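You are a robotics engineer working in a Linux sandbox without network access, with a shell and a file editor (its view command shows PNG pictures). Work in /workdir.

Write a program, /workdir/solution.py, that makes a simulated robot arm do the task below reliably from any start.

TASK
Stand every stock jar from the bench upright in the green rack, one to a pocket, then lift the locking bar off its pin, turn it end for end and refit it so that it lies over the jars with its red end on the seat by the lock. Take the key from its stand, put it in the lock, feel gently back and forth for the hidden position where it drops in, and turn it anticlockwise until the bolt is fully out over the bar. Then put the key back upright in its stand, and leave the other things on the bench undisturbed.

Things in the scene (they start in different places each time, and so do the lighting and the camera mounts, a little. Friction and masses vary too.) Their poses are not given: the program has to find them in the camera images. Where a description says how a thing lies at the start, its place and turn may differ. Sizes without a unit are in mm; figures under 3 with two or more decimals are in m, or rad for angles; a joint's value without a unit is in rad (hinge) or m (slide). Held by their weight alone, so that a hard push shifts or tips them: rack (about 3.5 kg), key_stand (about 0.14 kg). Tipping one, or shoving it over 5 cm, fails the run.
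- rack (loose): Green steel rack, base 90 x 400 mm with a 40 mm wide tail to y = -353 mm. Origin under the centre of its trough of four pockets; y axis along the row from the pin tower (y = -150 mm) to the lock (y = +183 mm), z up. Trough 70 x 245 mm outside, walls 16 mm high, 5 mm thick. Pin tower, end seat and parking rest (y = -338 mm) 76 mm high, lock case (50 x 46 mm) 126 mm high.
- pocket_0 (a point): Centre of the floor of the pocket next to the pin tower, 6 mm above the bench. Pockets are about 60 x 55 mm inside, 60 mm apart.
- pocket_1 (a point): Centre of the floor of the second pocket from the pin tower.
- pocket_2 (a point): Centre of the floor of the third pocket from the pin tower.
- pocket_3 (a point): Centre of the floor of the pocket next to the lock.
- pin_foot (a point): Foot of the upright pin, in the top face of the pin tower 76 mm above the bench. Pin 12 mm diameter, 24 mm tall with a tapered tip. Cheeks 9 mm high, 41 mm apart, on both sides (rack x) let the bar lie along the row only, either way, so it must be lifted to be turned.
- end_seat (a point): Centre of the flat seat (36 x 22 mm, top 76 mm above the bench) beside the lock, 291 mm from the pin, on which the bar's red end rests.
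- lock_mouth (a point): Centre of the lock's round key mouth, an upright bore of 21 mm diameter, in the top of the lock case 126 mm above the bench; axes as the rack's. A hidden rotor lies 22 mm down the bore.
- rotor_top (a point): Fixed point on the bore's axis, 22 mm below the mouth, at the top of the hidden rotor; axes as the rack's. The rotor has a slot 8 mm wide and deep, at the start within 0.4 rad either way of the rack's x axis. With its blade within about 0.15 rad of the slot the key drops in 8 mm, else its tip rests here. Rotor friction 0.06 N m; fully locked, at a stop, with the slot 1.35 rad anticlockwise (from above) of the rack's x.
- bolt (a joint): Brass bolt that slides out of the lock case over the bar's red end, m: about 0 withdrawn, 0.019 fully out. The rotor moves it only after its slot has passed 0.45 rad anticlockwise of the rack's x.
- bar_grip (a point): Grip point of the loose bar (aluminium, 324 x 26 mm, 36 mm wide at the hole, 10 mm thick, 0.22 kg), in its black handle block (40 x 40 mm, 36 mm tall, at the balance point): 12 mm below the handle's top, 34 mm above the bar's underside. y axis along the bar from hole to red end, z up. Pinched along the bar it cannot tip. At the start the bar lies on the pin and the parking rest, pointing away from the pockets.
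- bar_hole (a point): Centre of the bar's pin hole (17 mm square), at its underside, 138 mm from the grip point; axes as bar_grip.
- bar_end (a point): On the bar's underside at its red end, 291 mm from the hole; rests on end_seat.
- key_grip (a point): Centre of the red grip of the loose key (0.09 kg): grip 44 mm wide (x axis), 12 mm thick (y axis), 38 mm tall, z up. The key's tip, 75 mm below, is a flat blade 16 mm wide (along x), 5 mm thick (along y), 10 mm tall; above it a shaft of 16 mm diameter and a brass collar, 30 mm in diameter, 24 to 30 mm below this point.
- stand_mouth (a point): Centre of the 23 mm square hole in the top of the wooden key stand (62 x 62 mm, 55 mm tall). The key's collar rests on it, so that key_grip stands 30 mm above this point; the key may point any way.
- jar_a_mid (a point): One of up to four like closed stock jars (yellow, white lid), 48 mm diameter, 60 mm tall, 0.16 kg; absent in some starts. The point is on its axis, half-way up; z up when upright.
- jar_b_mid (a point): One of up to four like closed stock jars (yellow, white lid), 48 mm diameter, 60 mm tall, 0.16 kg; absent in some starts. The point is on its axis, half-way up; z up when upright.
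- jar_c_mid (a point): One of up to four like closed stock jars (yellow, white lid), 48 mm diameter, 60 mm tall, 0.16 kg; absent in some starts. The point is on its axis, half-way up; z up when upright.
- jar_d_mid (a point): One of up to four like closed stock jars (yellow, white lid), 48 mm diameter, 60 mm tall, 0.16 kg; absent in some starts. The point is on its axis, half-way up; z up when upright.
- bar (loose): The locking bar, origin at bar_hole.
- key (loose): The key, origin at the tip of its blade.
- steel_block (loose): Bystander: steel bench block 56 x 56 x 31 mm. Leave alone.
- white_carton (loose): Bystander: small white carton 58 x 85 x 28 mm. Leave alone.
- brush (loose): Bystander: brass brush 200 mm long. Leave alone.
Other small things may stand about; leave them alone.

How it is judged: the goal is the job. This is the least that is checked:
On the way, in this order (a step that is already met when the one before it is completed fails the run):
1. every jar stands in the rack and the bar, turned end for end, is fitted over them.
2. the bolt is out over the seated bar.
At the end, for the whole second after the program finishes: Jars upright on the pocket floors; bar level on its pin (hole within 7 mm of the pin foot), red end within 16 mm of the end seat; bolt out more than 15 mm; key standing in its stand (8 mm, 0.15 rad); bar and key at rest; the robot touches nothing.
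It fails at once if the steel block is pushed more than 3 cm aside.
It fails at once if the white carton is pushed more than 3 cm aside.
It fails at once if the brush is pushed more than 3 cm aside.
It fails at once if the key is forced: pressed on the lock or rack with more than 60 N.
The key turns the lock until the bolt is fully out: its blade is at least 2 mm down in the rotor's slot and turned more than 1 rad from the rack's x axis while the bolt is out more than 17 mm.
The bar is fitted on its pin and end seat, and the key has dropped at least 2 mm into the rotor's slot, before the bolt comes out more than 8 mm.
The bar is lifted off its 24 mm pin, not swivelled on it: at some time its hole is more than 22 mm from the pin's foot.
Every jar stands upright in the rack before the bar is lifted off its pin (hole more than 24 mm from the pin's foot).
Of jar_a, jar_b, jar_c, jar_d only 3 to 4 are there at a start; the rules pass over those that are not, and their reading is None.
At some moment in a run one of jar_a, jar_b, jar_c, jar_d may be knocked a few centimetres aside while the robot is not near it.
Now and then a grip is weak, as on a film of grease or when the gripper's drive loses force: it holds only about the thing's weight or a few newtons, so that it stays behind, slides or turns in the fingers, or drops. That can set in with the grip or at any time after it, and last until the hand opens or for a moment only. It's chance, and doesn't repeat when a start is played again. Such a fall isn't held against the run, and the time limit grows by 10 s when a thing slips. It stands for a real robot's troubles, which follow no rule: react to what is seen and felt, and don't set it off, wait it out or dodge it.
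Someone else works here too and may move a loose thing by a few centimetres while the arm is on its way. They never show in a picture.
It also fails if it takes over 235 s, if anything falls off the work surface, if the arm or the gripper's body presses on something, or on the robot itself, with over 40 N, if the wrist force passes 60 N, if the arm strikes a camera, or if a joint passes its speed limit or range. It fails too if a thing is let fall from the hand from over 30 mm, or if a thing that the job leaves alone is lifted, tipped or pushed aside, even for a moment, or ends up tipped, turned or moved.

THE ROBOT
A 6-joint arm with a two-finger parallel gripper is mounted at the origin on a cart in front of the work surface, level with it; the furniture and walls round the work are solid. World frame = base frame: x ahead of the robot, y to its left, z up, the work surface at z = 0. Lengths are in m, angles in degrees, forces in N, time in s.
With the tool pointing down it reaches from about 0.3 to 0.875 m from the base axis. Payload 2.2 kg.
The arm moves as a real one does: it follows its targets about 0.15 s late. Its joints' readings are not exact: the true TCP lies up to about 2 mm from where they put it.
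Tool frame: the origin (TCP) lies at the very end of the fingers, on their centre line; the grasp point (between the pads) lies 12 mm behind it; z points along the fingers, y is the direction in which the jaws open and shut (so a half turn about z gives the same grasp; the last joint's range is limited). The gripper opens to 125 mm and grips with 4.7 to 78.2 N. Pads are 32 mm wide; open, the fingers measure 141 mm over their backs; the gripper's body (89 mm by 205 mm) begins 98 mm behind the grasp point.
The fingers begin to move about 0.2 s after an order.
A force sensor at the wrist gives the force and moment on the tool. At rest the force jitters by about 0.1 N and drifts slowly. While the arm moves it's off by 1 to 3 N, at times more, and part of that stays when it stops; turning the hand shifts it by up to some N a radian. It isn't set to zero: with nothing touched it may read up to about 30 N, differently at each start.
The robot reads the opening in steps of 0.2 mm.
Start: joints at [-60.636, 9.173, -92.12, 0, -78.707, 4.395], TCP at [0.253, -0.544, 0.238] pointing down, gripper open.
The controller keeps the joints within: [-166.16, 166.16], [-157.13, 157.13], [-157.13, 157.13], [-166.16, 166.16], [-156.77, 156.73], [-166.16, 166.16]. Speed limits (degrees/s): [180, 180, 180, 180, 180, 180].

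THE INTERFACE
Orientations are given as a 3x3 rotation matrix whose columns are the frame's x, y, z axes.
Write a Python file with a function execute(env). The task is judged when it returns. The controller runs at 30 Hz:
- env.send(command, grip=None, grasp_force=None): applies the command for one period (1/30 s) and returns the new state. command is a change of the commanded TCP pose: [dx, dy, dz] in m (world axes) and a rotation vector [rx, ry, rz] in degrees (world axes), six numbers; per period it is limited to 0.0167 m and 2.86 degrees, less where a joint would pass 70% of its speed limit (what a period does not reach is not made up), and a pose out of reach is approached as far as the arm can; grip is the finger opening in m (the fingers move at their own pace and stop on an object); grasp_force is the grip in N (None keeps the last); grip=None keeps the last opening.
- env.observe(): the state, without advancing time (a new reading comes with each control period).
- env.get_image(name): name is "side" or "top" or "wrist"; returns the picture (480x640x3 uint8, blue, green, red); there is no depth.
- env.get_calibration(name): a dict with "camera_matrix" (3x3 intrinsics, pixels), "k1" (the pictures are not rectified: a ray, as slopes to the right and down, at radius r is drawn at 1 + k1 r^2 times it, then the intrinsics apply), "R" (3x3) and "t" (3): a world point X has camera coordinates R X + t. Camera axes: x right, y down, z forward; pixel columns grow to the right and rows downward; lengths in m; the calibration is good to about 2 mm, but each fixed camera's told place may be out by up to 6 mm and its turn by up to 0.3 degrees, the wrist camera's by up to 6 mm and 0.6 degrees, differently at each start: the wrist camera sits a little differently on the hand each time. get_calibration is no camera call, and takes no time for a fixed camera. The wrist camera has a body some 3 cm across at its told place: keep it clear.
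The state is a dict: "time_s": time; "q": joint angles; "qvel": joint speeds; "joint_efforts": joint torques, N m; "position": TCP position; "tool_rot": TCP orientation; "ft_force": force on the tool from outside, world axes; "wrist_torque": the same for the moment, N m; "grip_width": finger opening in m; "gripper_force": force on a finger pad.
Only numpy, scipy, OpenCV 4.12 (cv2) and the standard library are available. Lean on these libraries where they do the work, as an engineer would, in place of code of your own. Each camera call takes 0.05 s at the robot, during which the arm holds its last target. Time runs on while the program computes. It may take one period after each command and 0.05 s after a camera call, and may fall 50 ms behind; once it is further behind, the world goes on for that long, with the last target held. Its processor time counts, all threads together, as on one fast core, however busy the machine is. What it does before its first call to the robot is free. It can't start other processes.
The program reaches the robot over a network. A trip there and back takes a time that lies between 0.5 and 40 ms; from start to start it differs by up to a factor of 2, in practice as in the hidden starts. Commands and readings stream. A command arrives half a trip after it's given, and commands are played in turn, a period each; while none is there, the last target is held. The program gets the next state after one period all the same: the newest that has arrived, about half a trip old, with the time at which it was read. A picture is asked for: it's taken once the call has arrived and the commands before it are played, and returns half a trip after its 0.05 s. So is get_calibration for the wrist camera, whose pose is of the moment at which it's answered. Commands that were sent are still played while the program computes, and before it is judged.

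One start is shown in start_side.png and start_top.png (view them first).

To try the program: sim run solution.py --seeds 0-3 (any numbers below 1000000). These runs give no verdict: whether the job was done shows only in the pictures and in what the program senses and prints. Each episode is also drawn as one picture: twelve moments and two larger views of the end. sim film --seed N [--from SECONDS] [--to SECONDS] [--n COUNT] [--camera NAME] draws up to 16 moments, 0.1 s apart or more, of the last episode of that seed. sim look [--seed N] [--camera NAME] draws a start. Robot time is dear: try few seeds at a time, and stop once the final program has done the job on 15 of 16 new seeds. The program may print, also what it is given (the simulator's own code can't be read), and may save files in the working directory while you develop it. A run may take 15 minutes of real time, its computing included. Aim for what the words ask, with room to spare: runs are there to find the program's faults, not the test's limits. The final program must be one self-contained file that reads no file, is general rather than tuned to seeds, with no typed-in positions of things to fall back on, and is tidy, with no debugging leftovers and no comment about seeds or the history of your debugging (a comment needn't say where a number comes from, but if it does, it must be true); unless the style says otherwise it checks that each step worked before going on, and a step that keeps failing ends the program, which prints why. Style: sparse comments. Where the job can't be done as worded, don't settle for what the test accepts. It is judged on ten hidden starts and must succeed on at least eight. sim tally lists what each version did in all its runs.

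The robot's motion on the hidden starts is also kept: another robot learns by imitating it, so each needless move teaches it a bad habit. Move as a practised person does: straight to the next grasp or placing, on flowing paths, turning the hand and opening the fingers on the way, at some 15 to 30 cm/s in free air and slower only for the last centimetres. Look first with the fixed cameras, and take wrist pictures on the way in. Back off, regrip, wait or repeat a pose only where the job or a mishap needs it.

```bash
cd /workdir; ls -la; sim --help; nproc; python3 -V
```

View /workdir/start_side.png

View /workdir/start_top.png

```text
total 1012
drwxr-xr-x  3 agent agent   4096 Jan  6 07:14 .
drwxr-xr-x 23 root  root    4096 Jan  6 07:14 ..
drwxr-xr-x  2 agent agent   4096 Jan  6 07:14 pics
-rw-r--r--  1 agent agent 493011 Jan  1  1970 start_side.png
-rw-r--r--  1 agent agent 525288 Jan  1  1970 start_top.png
usage: sim [-h] {run,look,film,tally} ...

positional arguments:
  {run,look,film,tally}

options:
  -h, --help            show this help message and exit
4
Python 3.13.15
```

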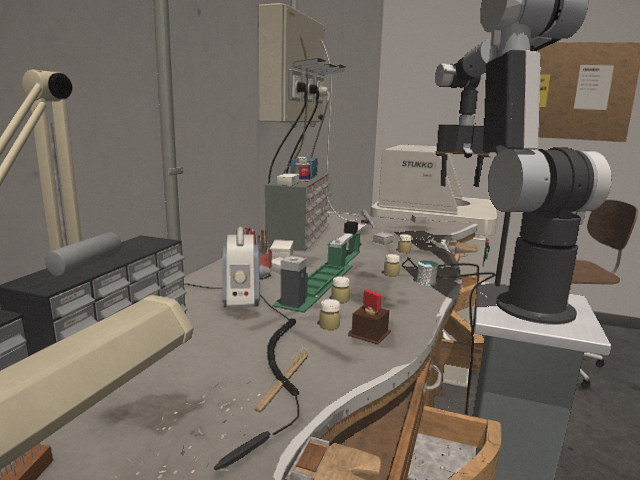

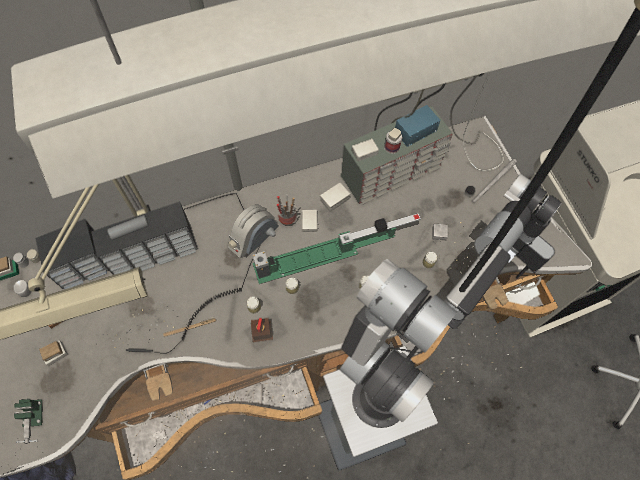

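```bash
cd /workdir; ls pics; for c in run look film tally; do sim $c -h; done; python3 -c "import cv2,scipy,numpy;print(cv2.__version__,scipy.__version__,numpy.__version__)"; pip list 2>/dev/null; sim look --seed 1; sim look --seed 1 --camera wrist; ls pics
```

```text
usage: sim run [-h] [--seeds SEEDS] [--film] program

positional arguments:
  program

options:
  -h, --help     show this help message and exit
  --seeds SEEDS
  --film
usage: sim look [-h] [--seed SEED] [--camera CAMERA]

options:
  -h, --help       show this help message and exit
  --seed SEED
  --camera CAMERA
usage: sim film [-h] [--seed SEED] [--from START] [--to STOP] [--n N]
                [--camera CAMERA]

options:
  -h, --help       show this help message and exit
  --seed SEED
  --from START
  --to STOP
  --n N
  --camera CAMERA
usage: sim tally [-h] [program]

positional arguments:
  program

options:
  -h, --help  show this help message and exit
4.12.0 1.16.1 2.3.5
picture: /workdir/pics/look_1.png
picture: /workdir/pics/look_2.png
look_1.png
look_2.png
```

View /workdir/pics/look_1.png

View /workdir/pics/look_2.png

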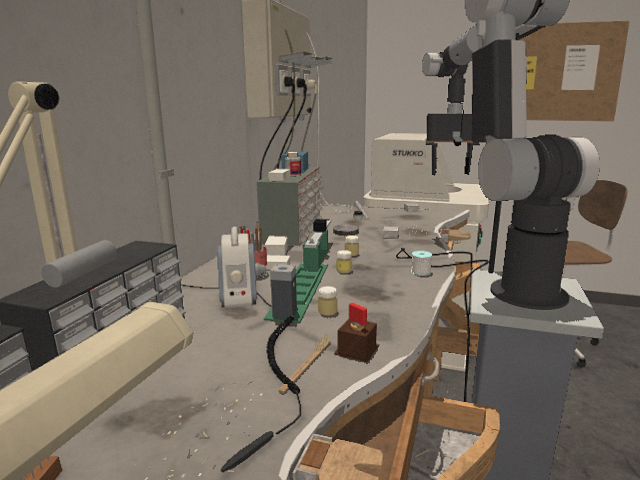

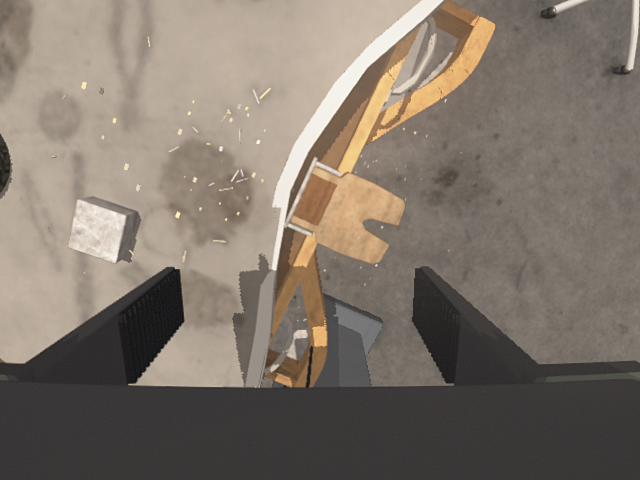

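```bash
cd /workdir; mkdir -p data; cat > probe0.py <<'E'
import numpy as np, cv2, pickle, time, os
def execute(env):
    d={'s':env.observe()}
    for n in ('top','side','wrist'):
        d[n]=env.get_image(n); d['c'+n]=env.get_calibration(n)
    k=len([f for f in os.listdir('/workdir/data') if f.startswith('s0_')])
    pickle.dump(d,open(f'/workdir/data/s0_{time.time_ns()}.pkl','wb'))
    np.set_printoptions(precision=4,suppress=True)
    print(d['s'])
    for n in ('top','side','wrist'):
        c=d['c'+n]; print(n,c, -np.array(c['R']).T@np.array(c['t']))
E
sim run probe0.py --seeds 0-1; ls data pics
```

```text
seed 0: ran (1.45 s)
  peaks (forces smoothed over 0.04 s; joint_speed as a share of its limit): {'wrist_N': 0.15, 'joint_speed': 0.0}
  printed:
    {'time_s': 0.0, 'q': array([-60.6343,   9.5398, -92.123 ,   0.1403, -78.7279,   4.3919]), 'qvel': array([ 0.1185, -0.0524, -0.133 , -0.0185, -0.1013, -0.013 ]), 'joint_efforts': array([  0.0157, -39.9744,  33.8999,  -1.8369,   0.0033,   0.0076]), 'position': array([ 0.2537, -0.5427,  0.2345]), 'tool_rot': array([[ 0.4218, -0.9067, -0.0013],
           [-0.9067, -0.4218,  0.0071],
           [-0.007 , -0.0019, -1.    ]]), 'ft_force': array([  3.7797,   7.3101, -12.2474]), 'wrist_torque': array([ 0.2265, -0.013 ,  0.0631]), 'gripper_force': 0.0, 'grip_width': 0.12509499999999998}
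    top {'camera_matrix': array([[548.4716,   0.    , 318.1577],
           [  0.    , 548.4716, 240.4675],
           [  0.    ,   0.    ,   1.    ]]), 'k1': -0.15042473523112193, 'R': array([[-0.3322, -0.9432,  0.0027],
           [-0.8573,  0.3008, -0.4177],
           [ 0.3932, -0.1411, -0.9086]]), 't': array([0.2404, 0.553 , 1.875 ])} [-0.1832  0.325   1.9339]
    side {'camera_matrix': array([[448.525 ,   0.    , 320.6659],
           [  0.    , 448.525 , 244.2013],
           [  0.    ,   0.    ,   1.    ]]), 'k1': -0.04409842488410273, 'R': array([[-0.9434, -0.3313, -0.0143],
           [-0.0797,  0.2685, -0.96  ],
           [ 0.3218, -0.9045, -0.2797]]), 't': array([0.5657, 0.137 , 1.1853])} [0.1632 1.2227 0.4711]
    wrist {'camera_matrix': array([[400.1172,   0.    , 319.8722],
           [  0.    , 400.1172, 243.7879],
           [  0.    ,   0.    ,   1.    ]]), 'k1': -0.07892500446543989, 'R': array([[-0.9068, -0.4215, -0.0009],
           [-0.4104,  0.8824,  0.23  ],
           [-0.0962,  0.2089, -0.9732]]), 't': array([-0.0061,  0.5536,  0.5812])} [ 0.2776 -0.6125  0.4383]
seed 1: ran (1.46 s)
  peaks (forces smoothed over 0.04 s; joint_speed as a share of its limit): {'wrist_N': 0.15, 'joint_speed': 0.0}
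  printed:
    {'time_s': 0.0, 'q': array([-60.6331,   9.5409, -92.1247,   0.1391, -78.7276,   4.3951]), 'qvel': array([ 0.0303,  0.0098, -0.1142,  0.0292,  0.1442,  0.0984]), 'joint_efforts': array([  0.0197, -39.9991,  33.9092,  -1.8341,   0.0241,   0.0176]), 'position': array([ 0.2537, -0.5427,  0.2345]), 'tool_rot': array([[ 0.4217, -0.9067, -0.0013],
           [-0.9067, -0.4217,  0.0071],
           [-0.007 , -0.0018, -1.    ]]), 'ft_force': array([ 1.1012, -6.9365, -3.1573]), 'wrist_torque': array([0.0243, 0.0079, 0.0047]), 'gripper_force': 0.0, 'grip_width': 0.12509499999999998}
    top {'camera_matrix': array([[548.4716,   0.    , 318.1577],
           [  0.    , 548.4716, 240.4675],
           [  0.    ,   0.    ,   1.    ]]), 'k1': -0.15042473523112193, 'R': array([[-0.3752, -0.9269, -0.0106],
           [-0.8458,  0.347 , -0.4051],
           [ 0.3792, -0.143 , -0.9142]]), 't': array([0.2431, 0.5174, 1.8784])} [-0.1835  0.3144  1.9294]
    side {'camera_matrix': array([[448.525 ,   0.    , 320.6659],
           [  0.    , 448.525 , 244.2013],
           [  0.    ,   0.    ,   1.    ]]), 'k1': -0.04409842488410273, 'R': array([[-0.9491, -0.3148, -0.0077],
           [-0.0877,  0.2876, -0.9537],
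           [ 0.3025, -0.9045, -0.3005]]), 't': array([0.5619, 0.1343, 1.2044])} [0.1808 1.2277 0.4943]
    wrist {'camera_matrix': array([[400.1172,   0.    , 319.8722],
           [  0.    , 400.1172, 243.7879],
           [  0.    ,   0.    ,   1.    ]]), 'k1': -0.07892500446543989, 'R': array([[-0.9068, -0.4215, -0.0009],
           [-0.4104,  0.8824,  0.23  ],
           [-0.0962,  0.2089, -0.9732]]), 't': array([-0.0061,  0.5536,  0.5812])} [ 0.2776 -0.6125  0.4383]
2 run
data:
s0_1799219676387204177.pkl
s0_1799219677556692408.pkl

pics:
look_1.png
look_2.png
```

```bash
cd /workdir; sim run probe0.py --seeds 2-11 | grep -E "^seed"; cat > lib.py <<'E'
import numpy as np, cv2, pickle, glob
def proj(c,X):
    X=np.asarray(X,float); p=X@np.array(c['R']).T+c['t']; u=p[...,:2]/p[...,2:]
    u=u*(1+c['k1']*(u**2).sum(-1,keepdims=True)); K=c['camera_matrix']
    return u*[K[0,0],K[1,1]]+[K[0,2],K[1,2]]
def bird(im,c,z=0,res=0.0015,x=(0.15,0.95),y=(-0.65,0.65)):
    xs=np.arange(x[1],x[0],-res); ys=np.arange(y[1],y[0],-res)
    Y,X=np.meshgrid(ys,xs); uv=proj(c,np.stack([X,Y,X*0+z],-1)).astype(np.float32)
    return cv2.remap(im,uv[...,0],uv[...,1],cv2.INTER_CUBIC)
def starts(): return [pickle.load(open(f,'rb')) for f in sorted(glob.glob('data/s0_*'))]
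E
python3 -c "
from lib import *
D=starts()
for k in range(2):
  ims=[bird(d['top'],d['ctop']) for d in D[6*k:6*k+6]]
  cv2.imwrite(f'v{k}.png',np.vstack([np.hstack(ims[i:i+2]) for i in (0,2,4)]))
ims=[cv2.resize(d['side'][190:400,200:500],None,fx=2,fy=2,interpolation=cv2.INTER_CUBIC) for d in D]
cv2.imwrite('v2.png',np.vstack([np.hstack(ims[i:i+3]) for i in (0,3,6,9)]))
"
```

View /workdir/v0.png

View /workdir/v1.png

View /workdir/v2.png

```text
seed 2: ran (1.46 s)
seed 3: ran (1.46 s)
seed 4: ran (1.46 s)
seed 5: ran (1.46 s)
seed 6: ran (1.46 s)
seed 7: ran (1.46 s)
seed 8: ran (1.45 s)
seed 9: ran (1.46 s)
seed 10: ran (1.46 s)
seed 11: ran (1.46 s)
```

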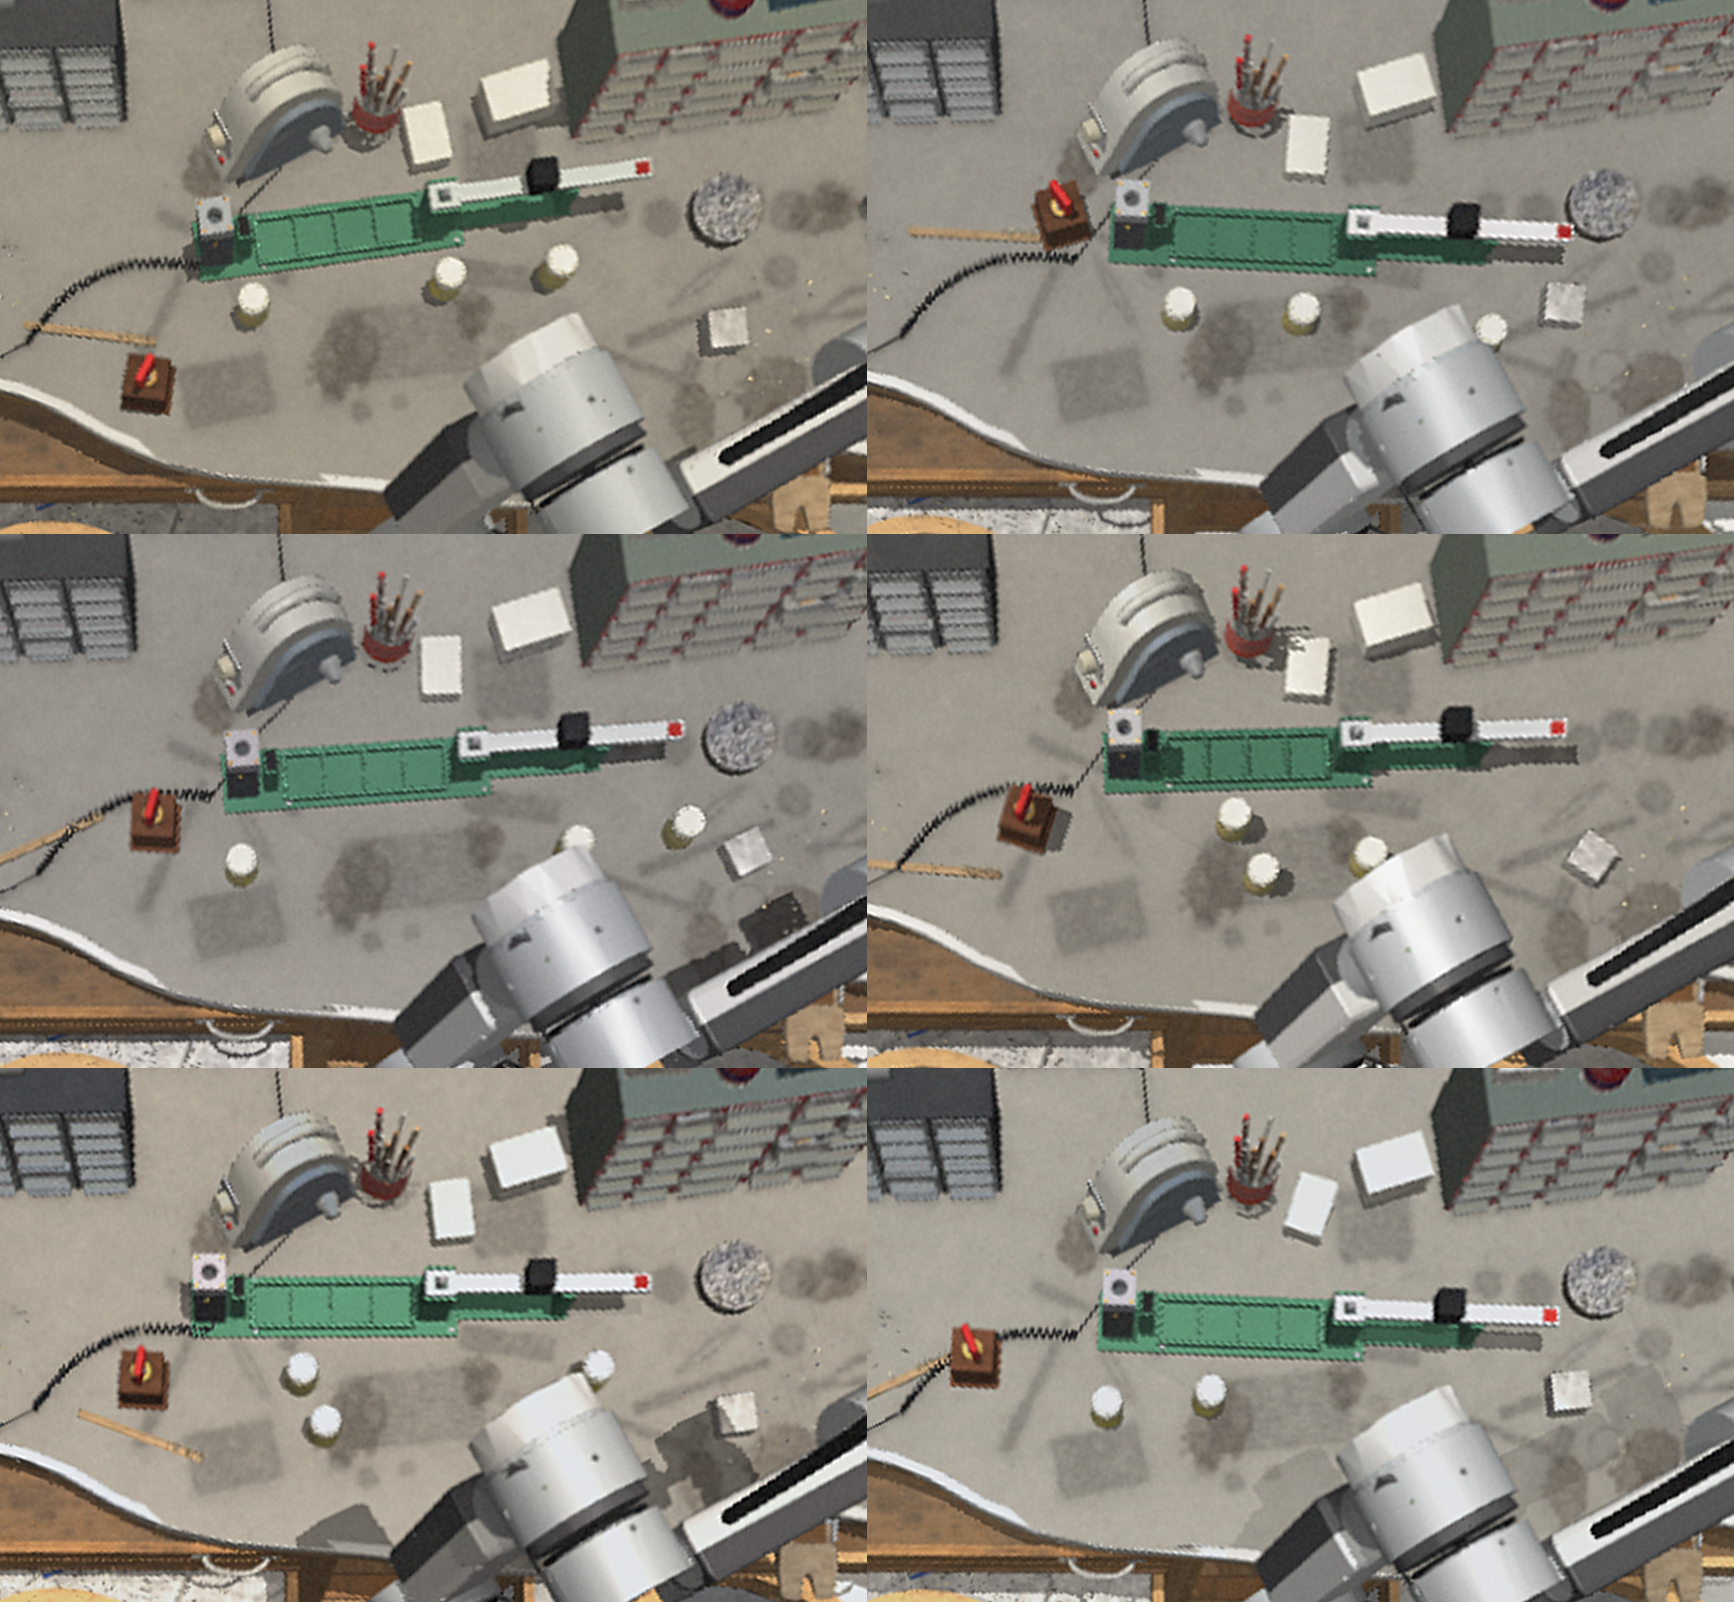

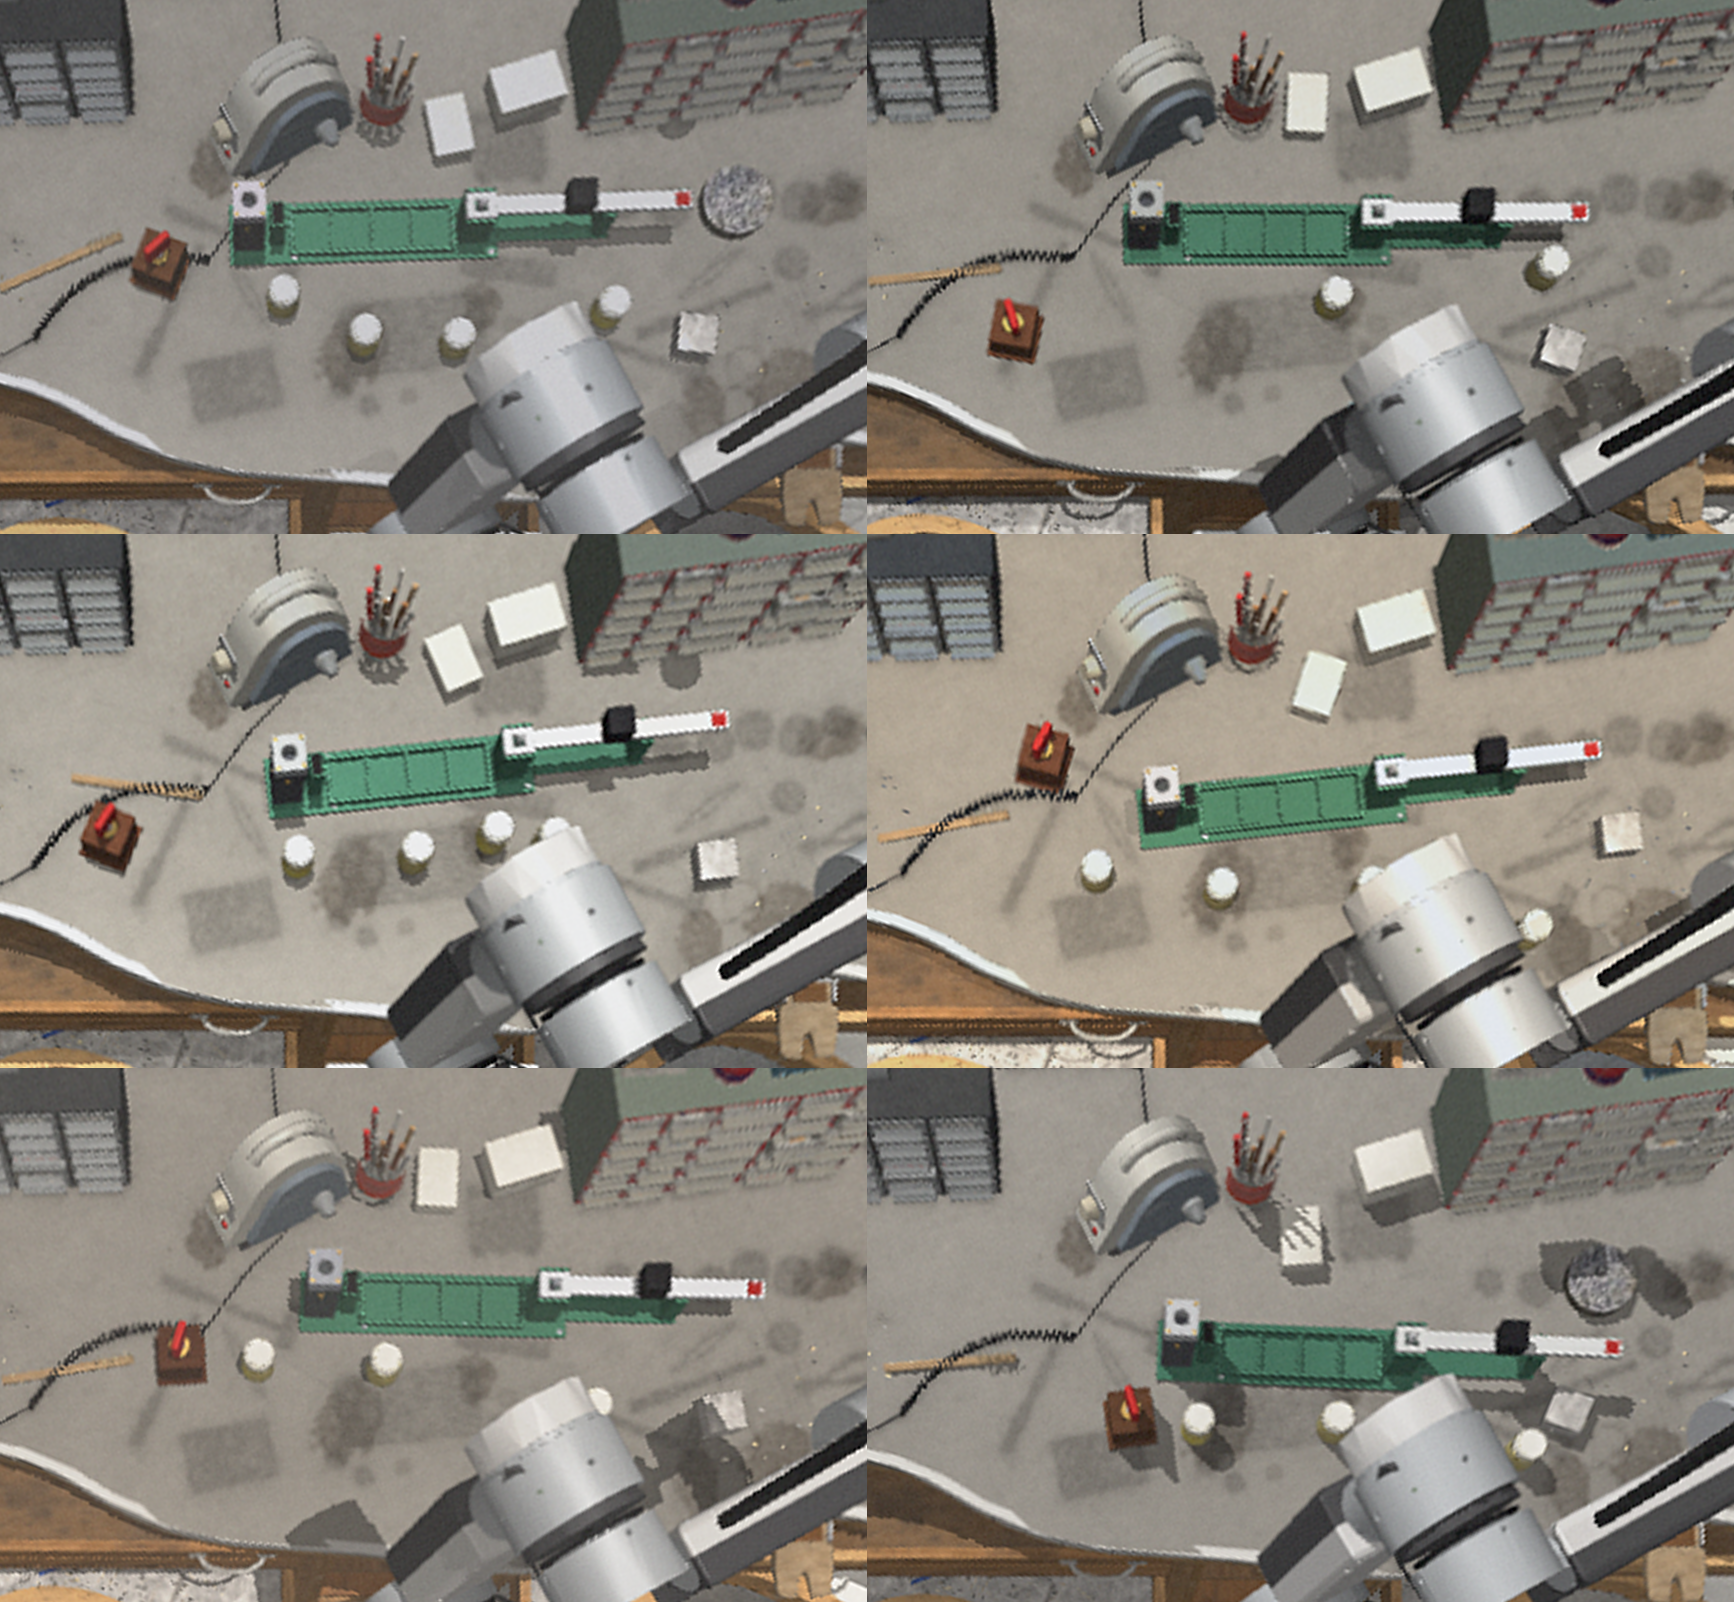

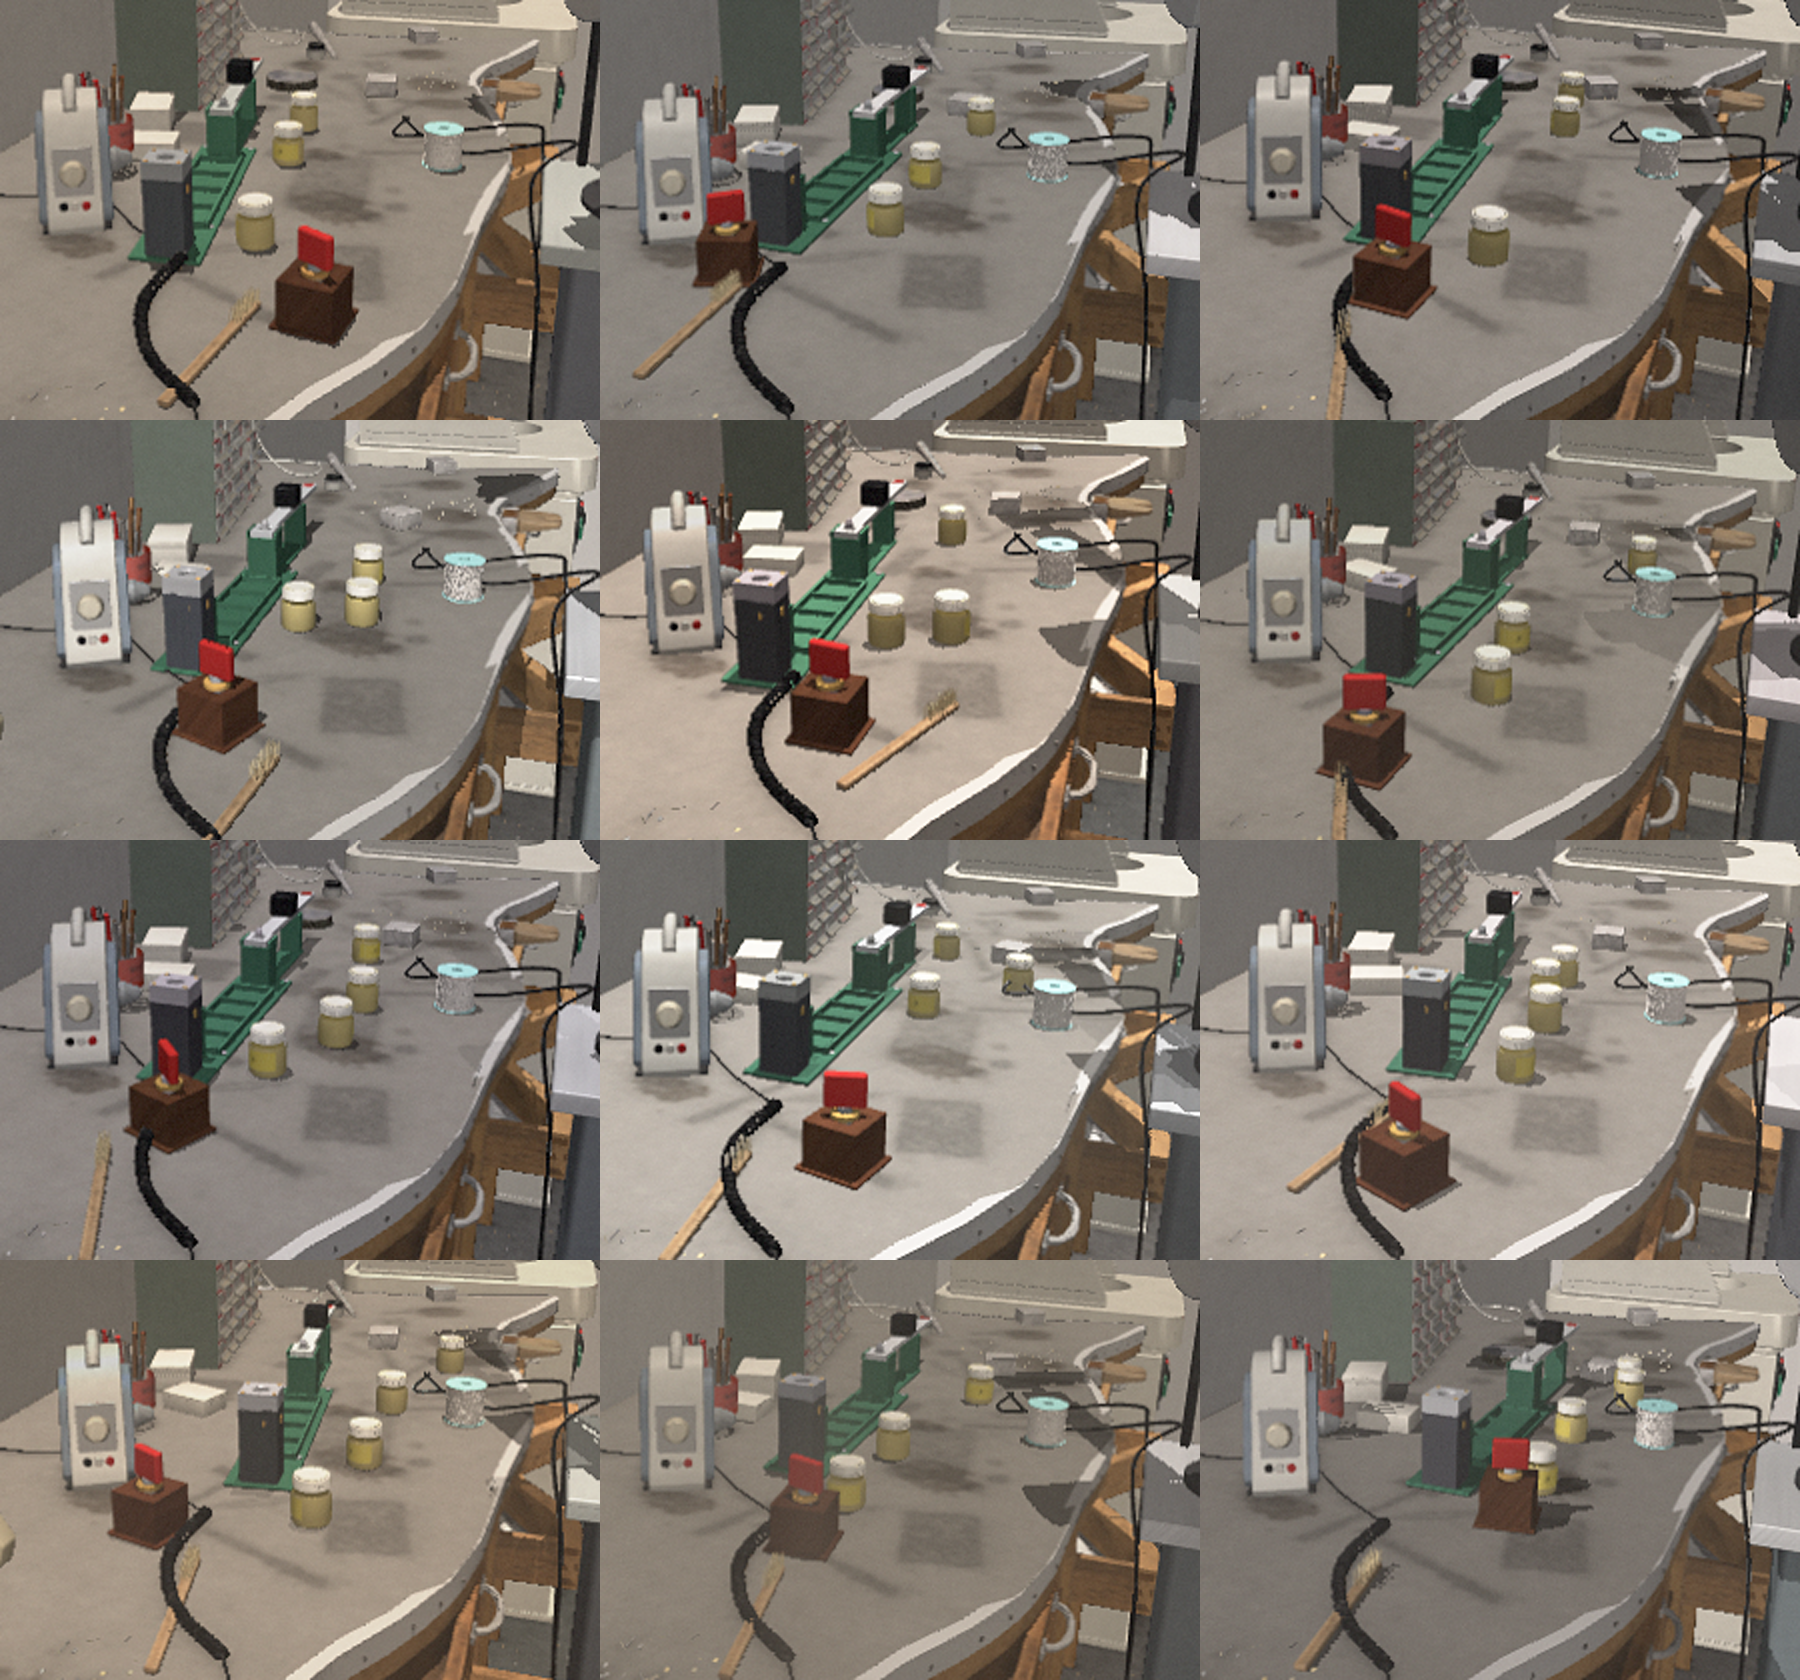

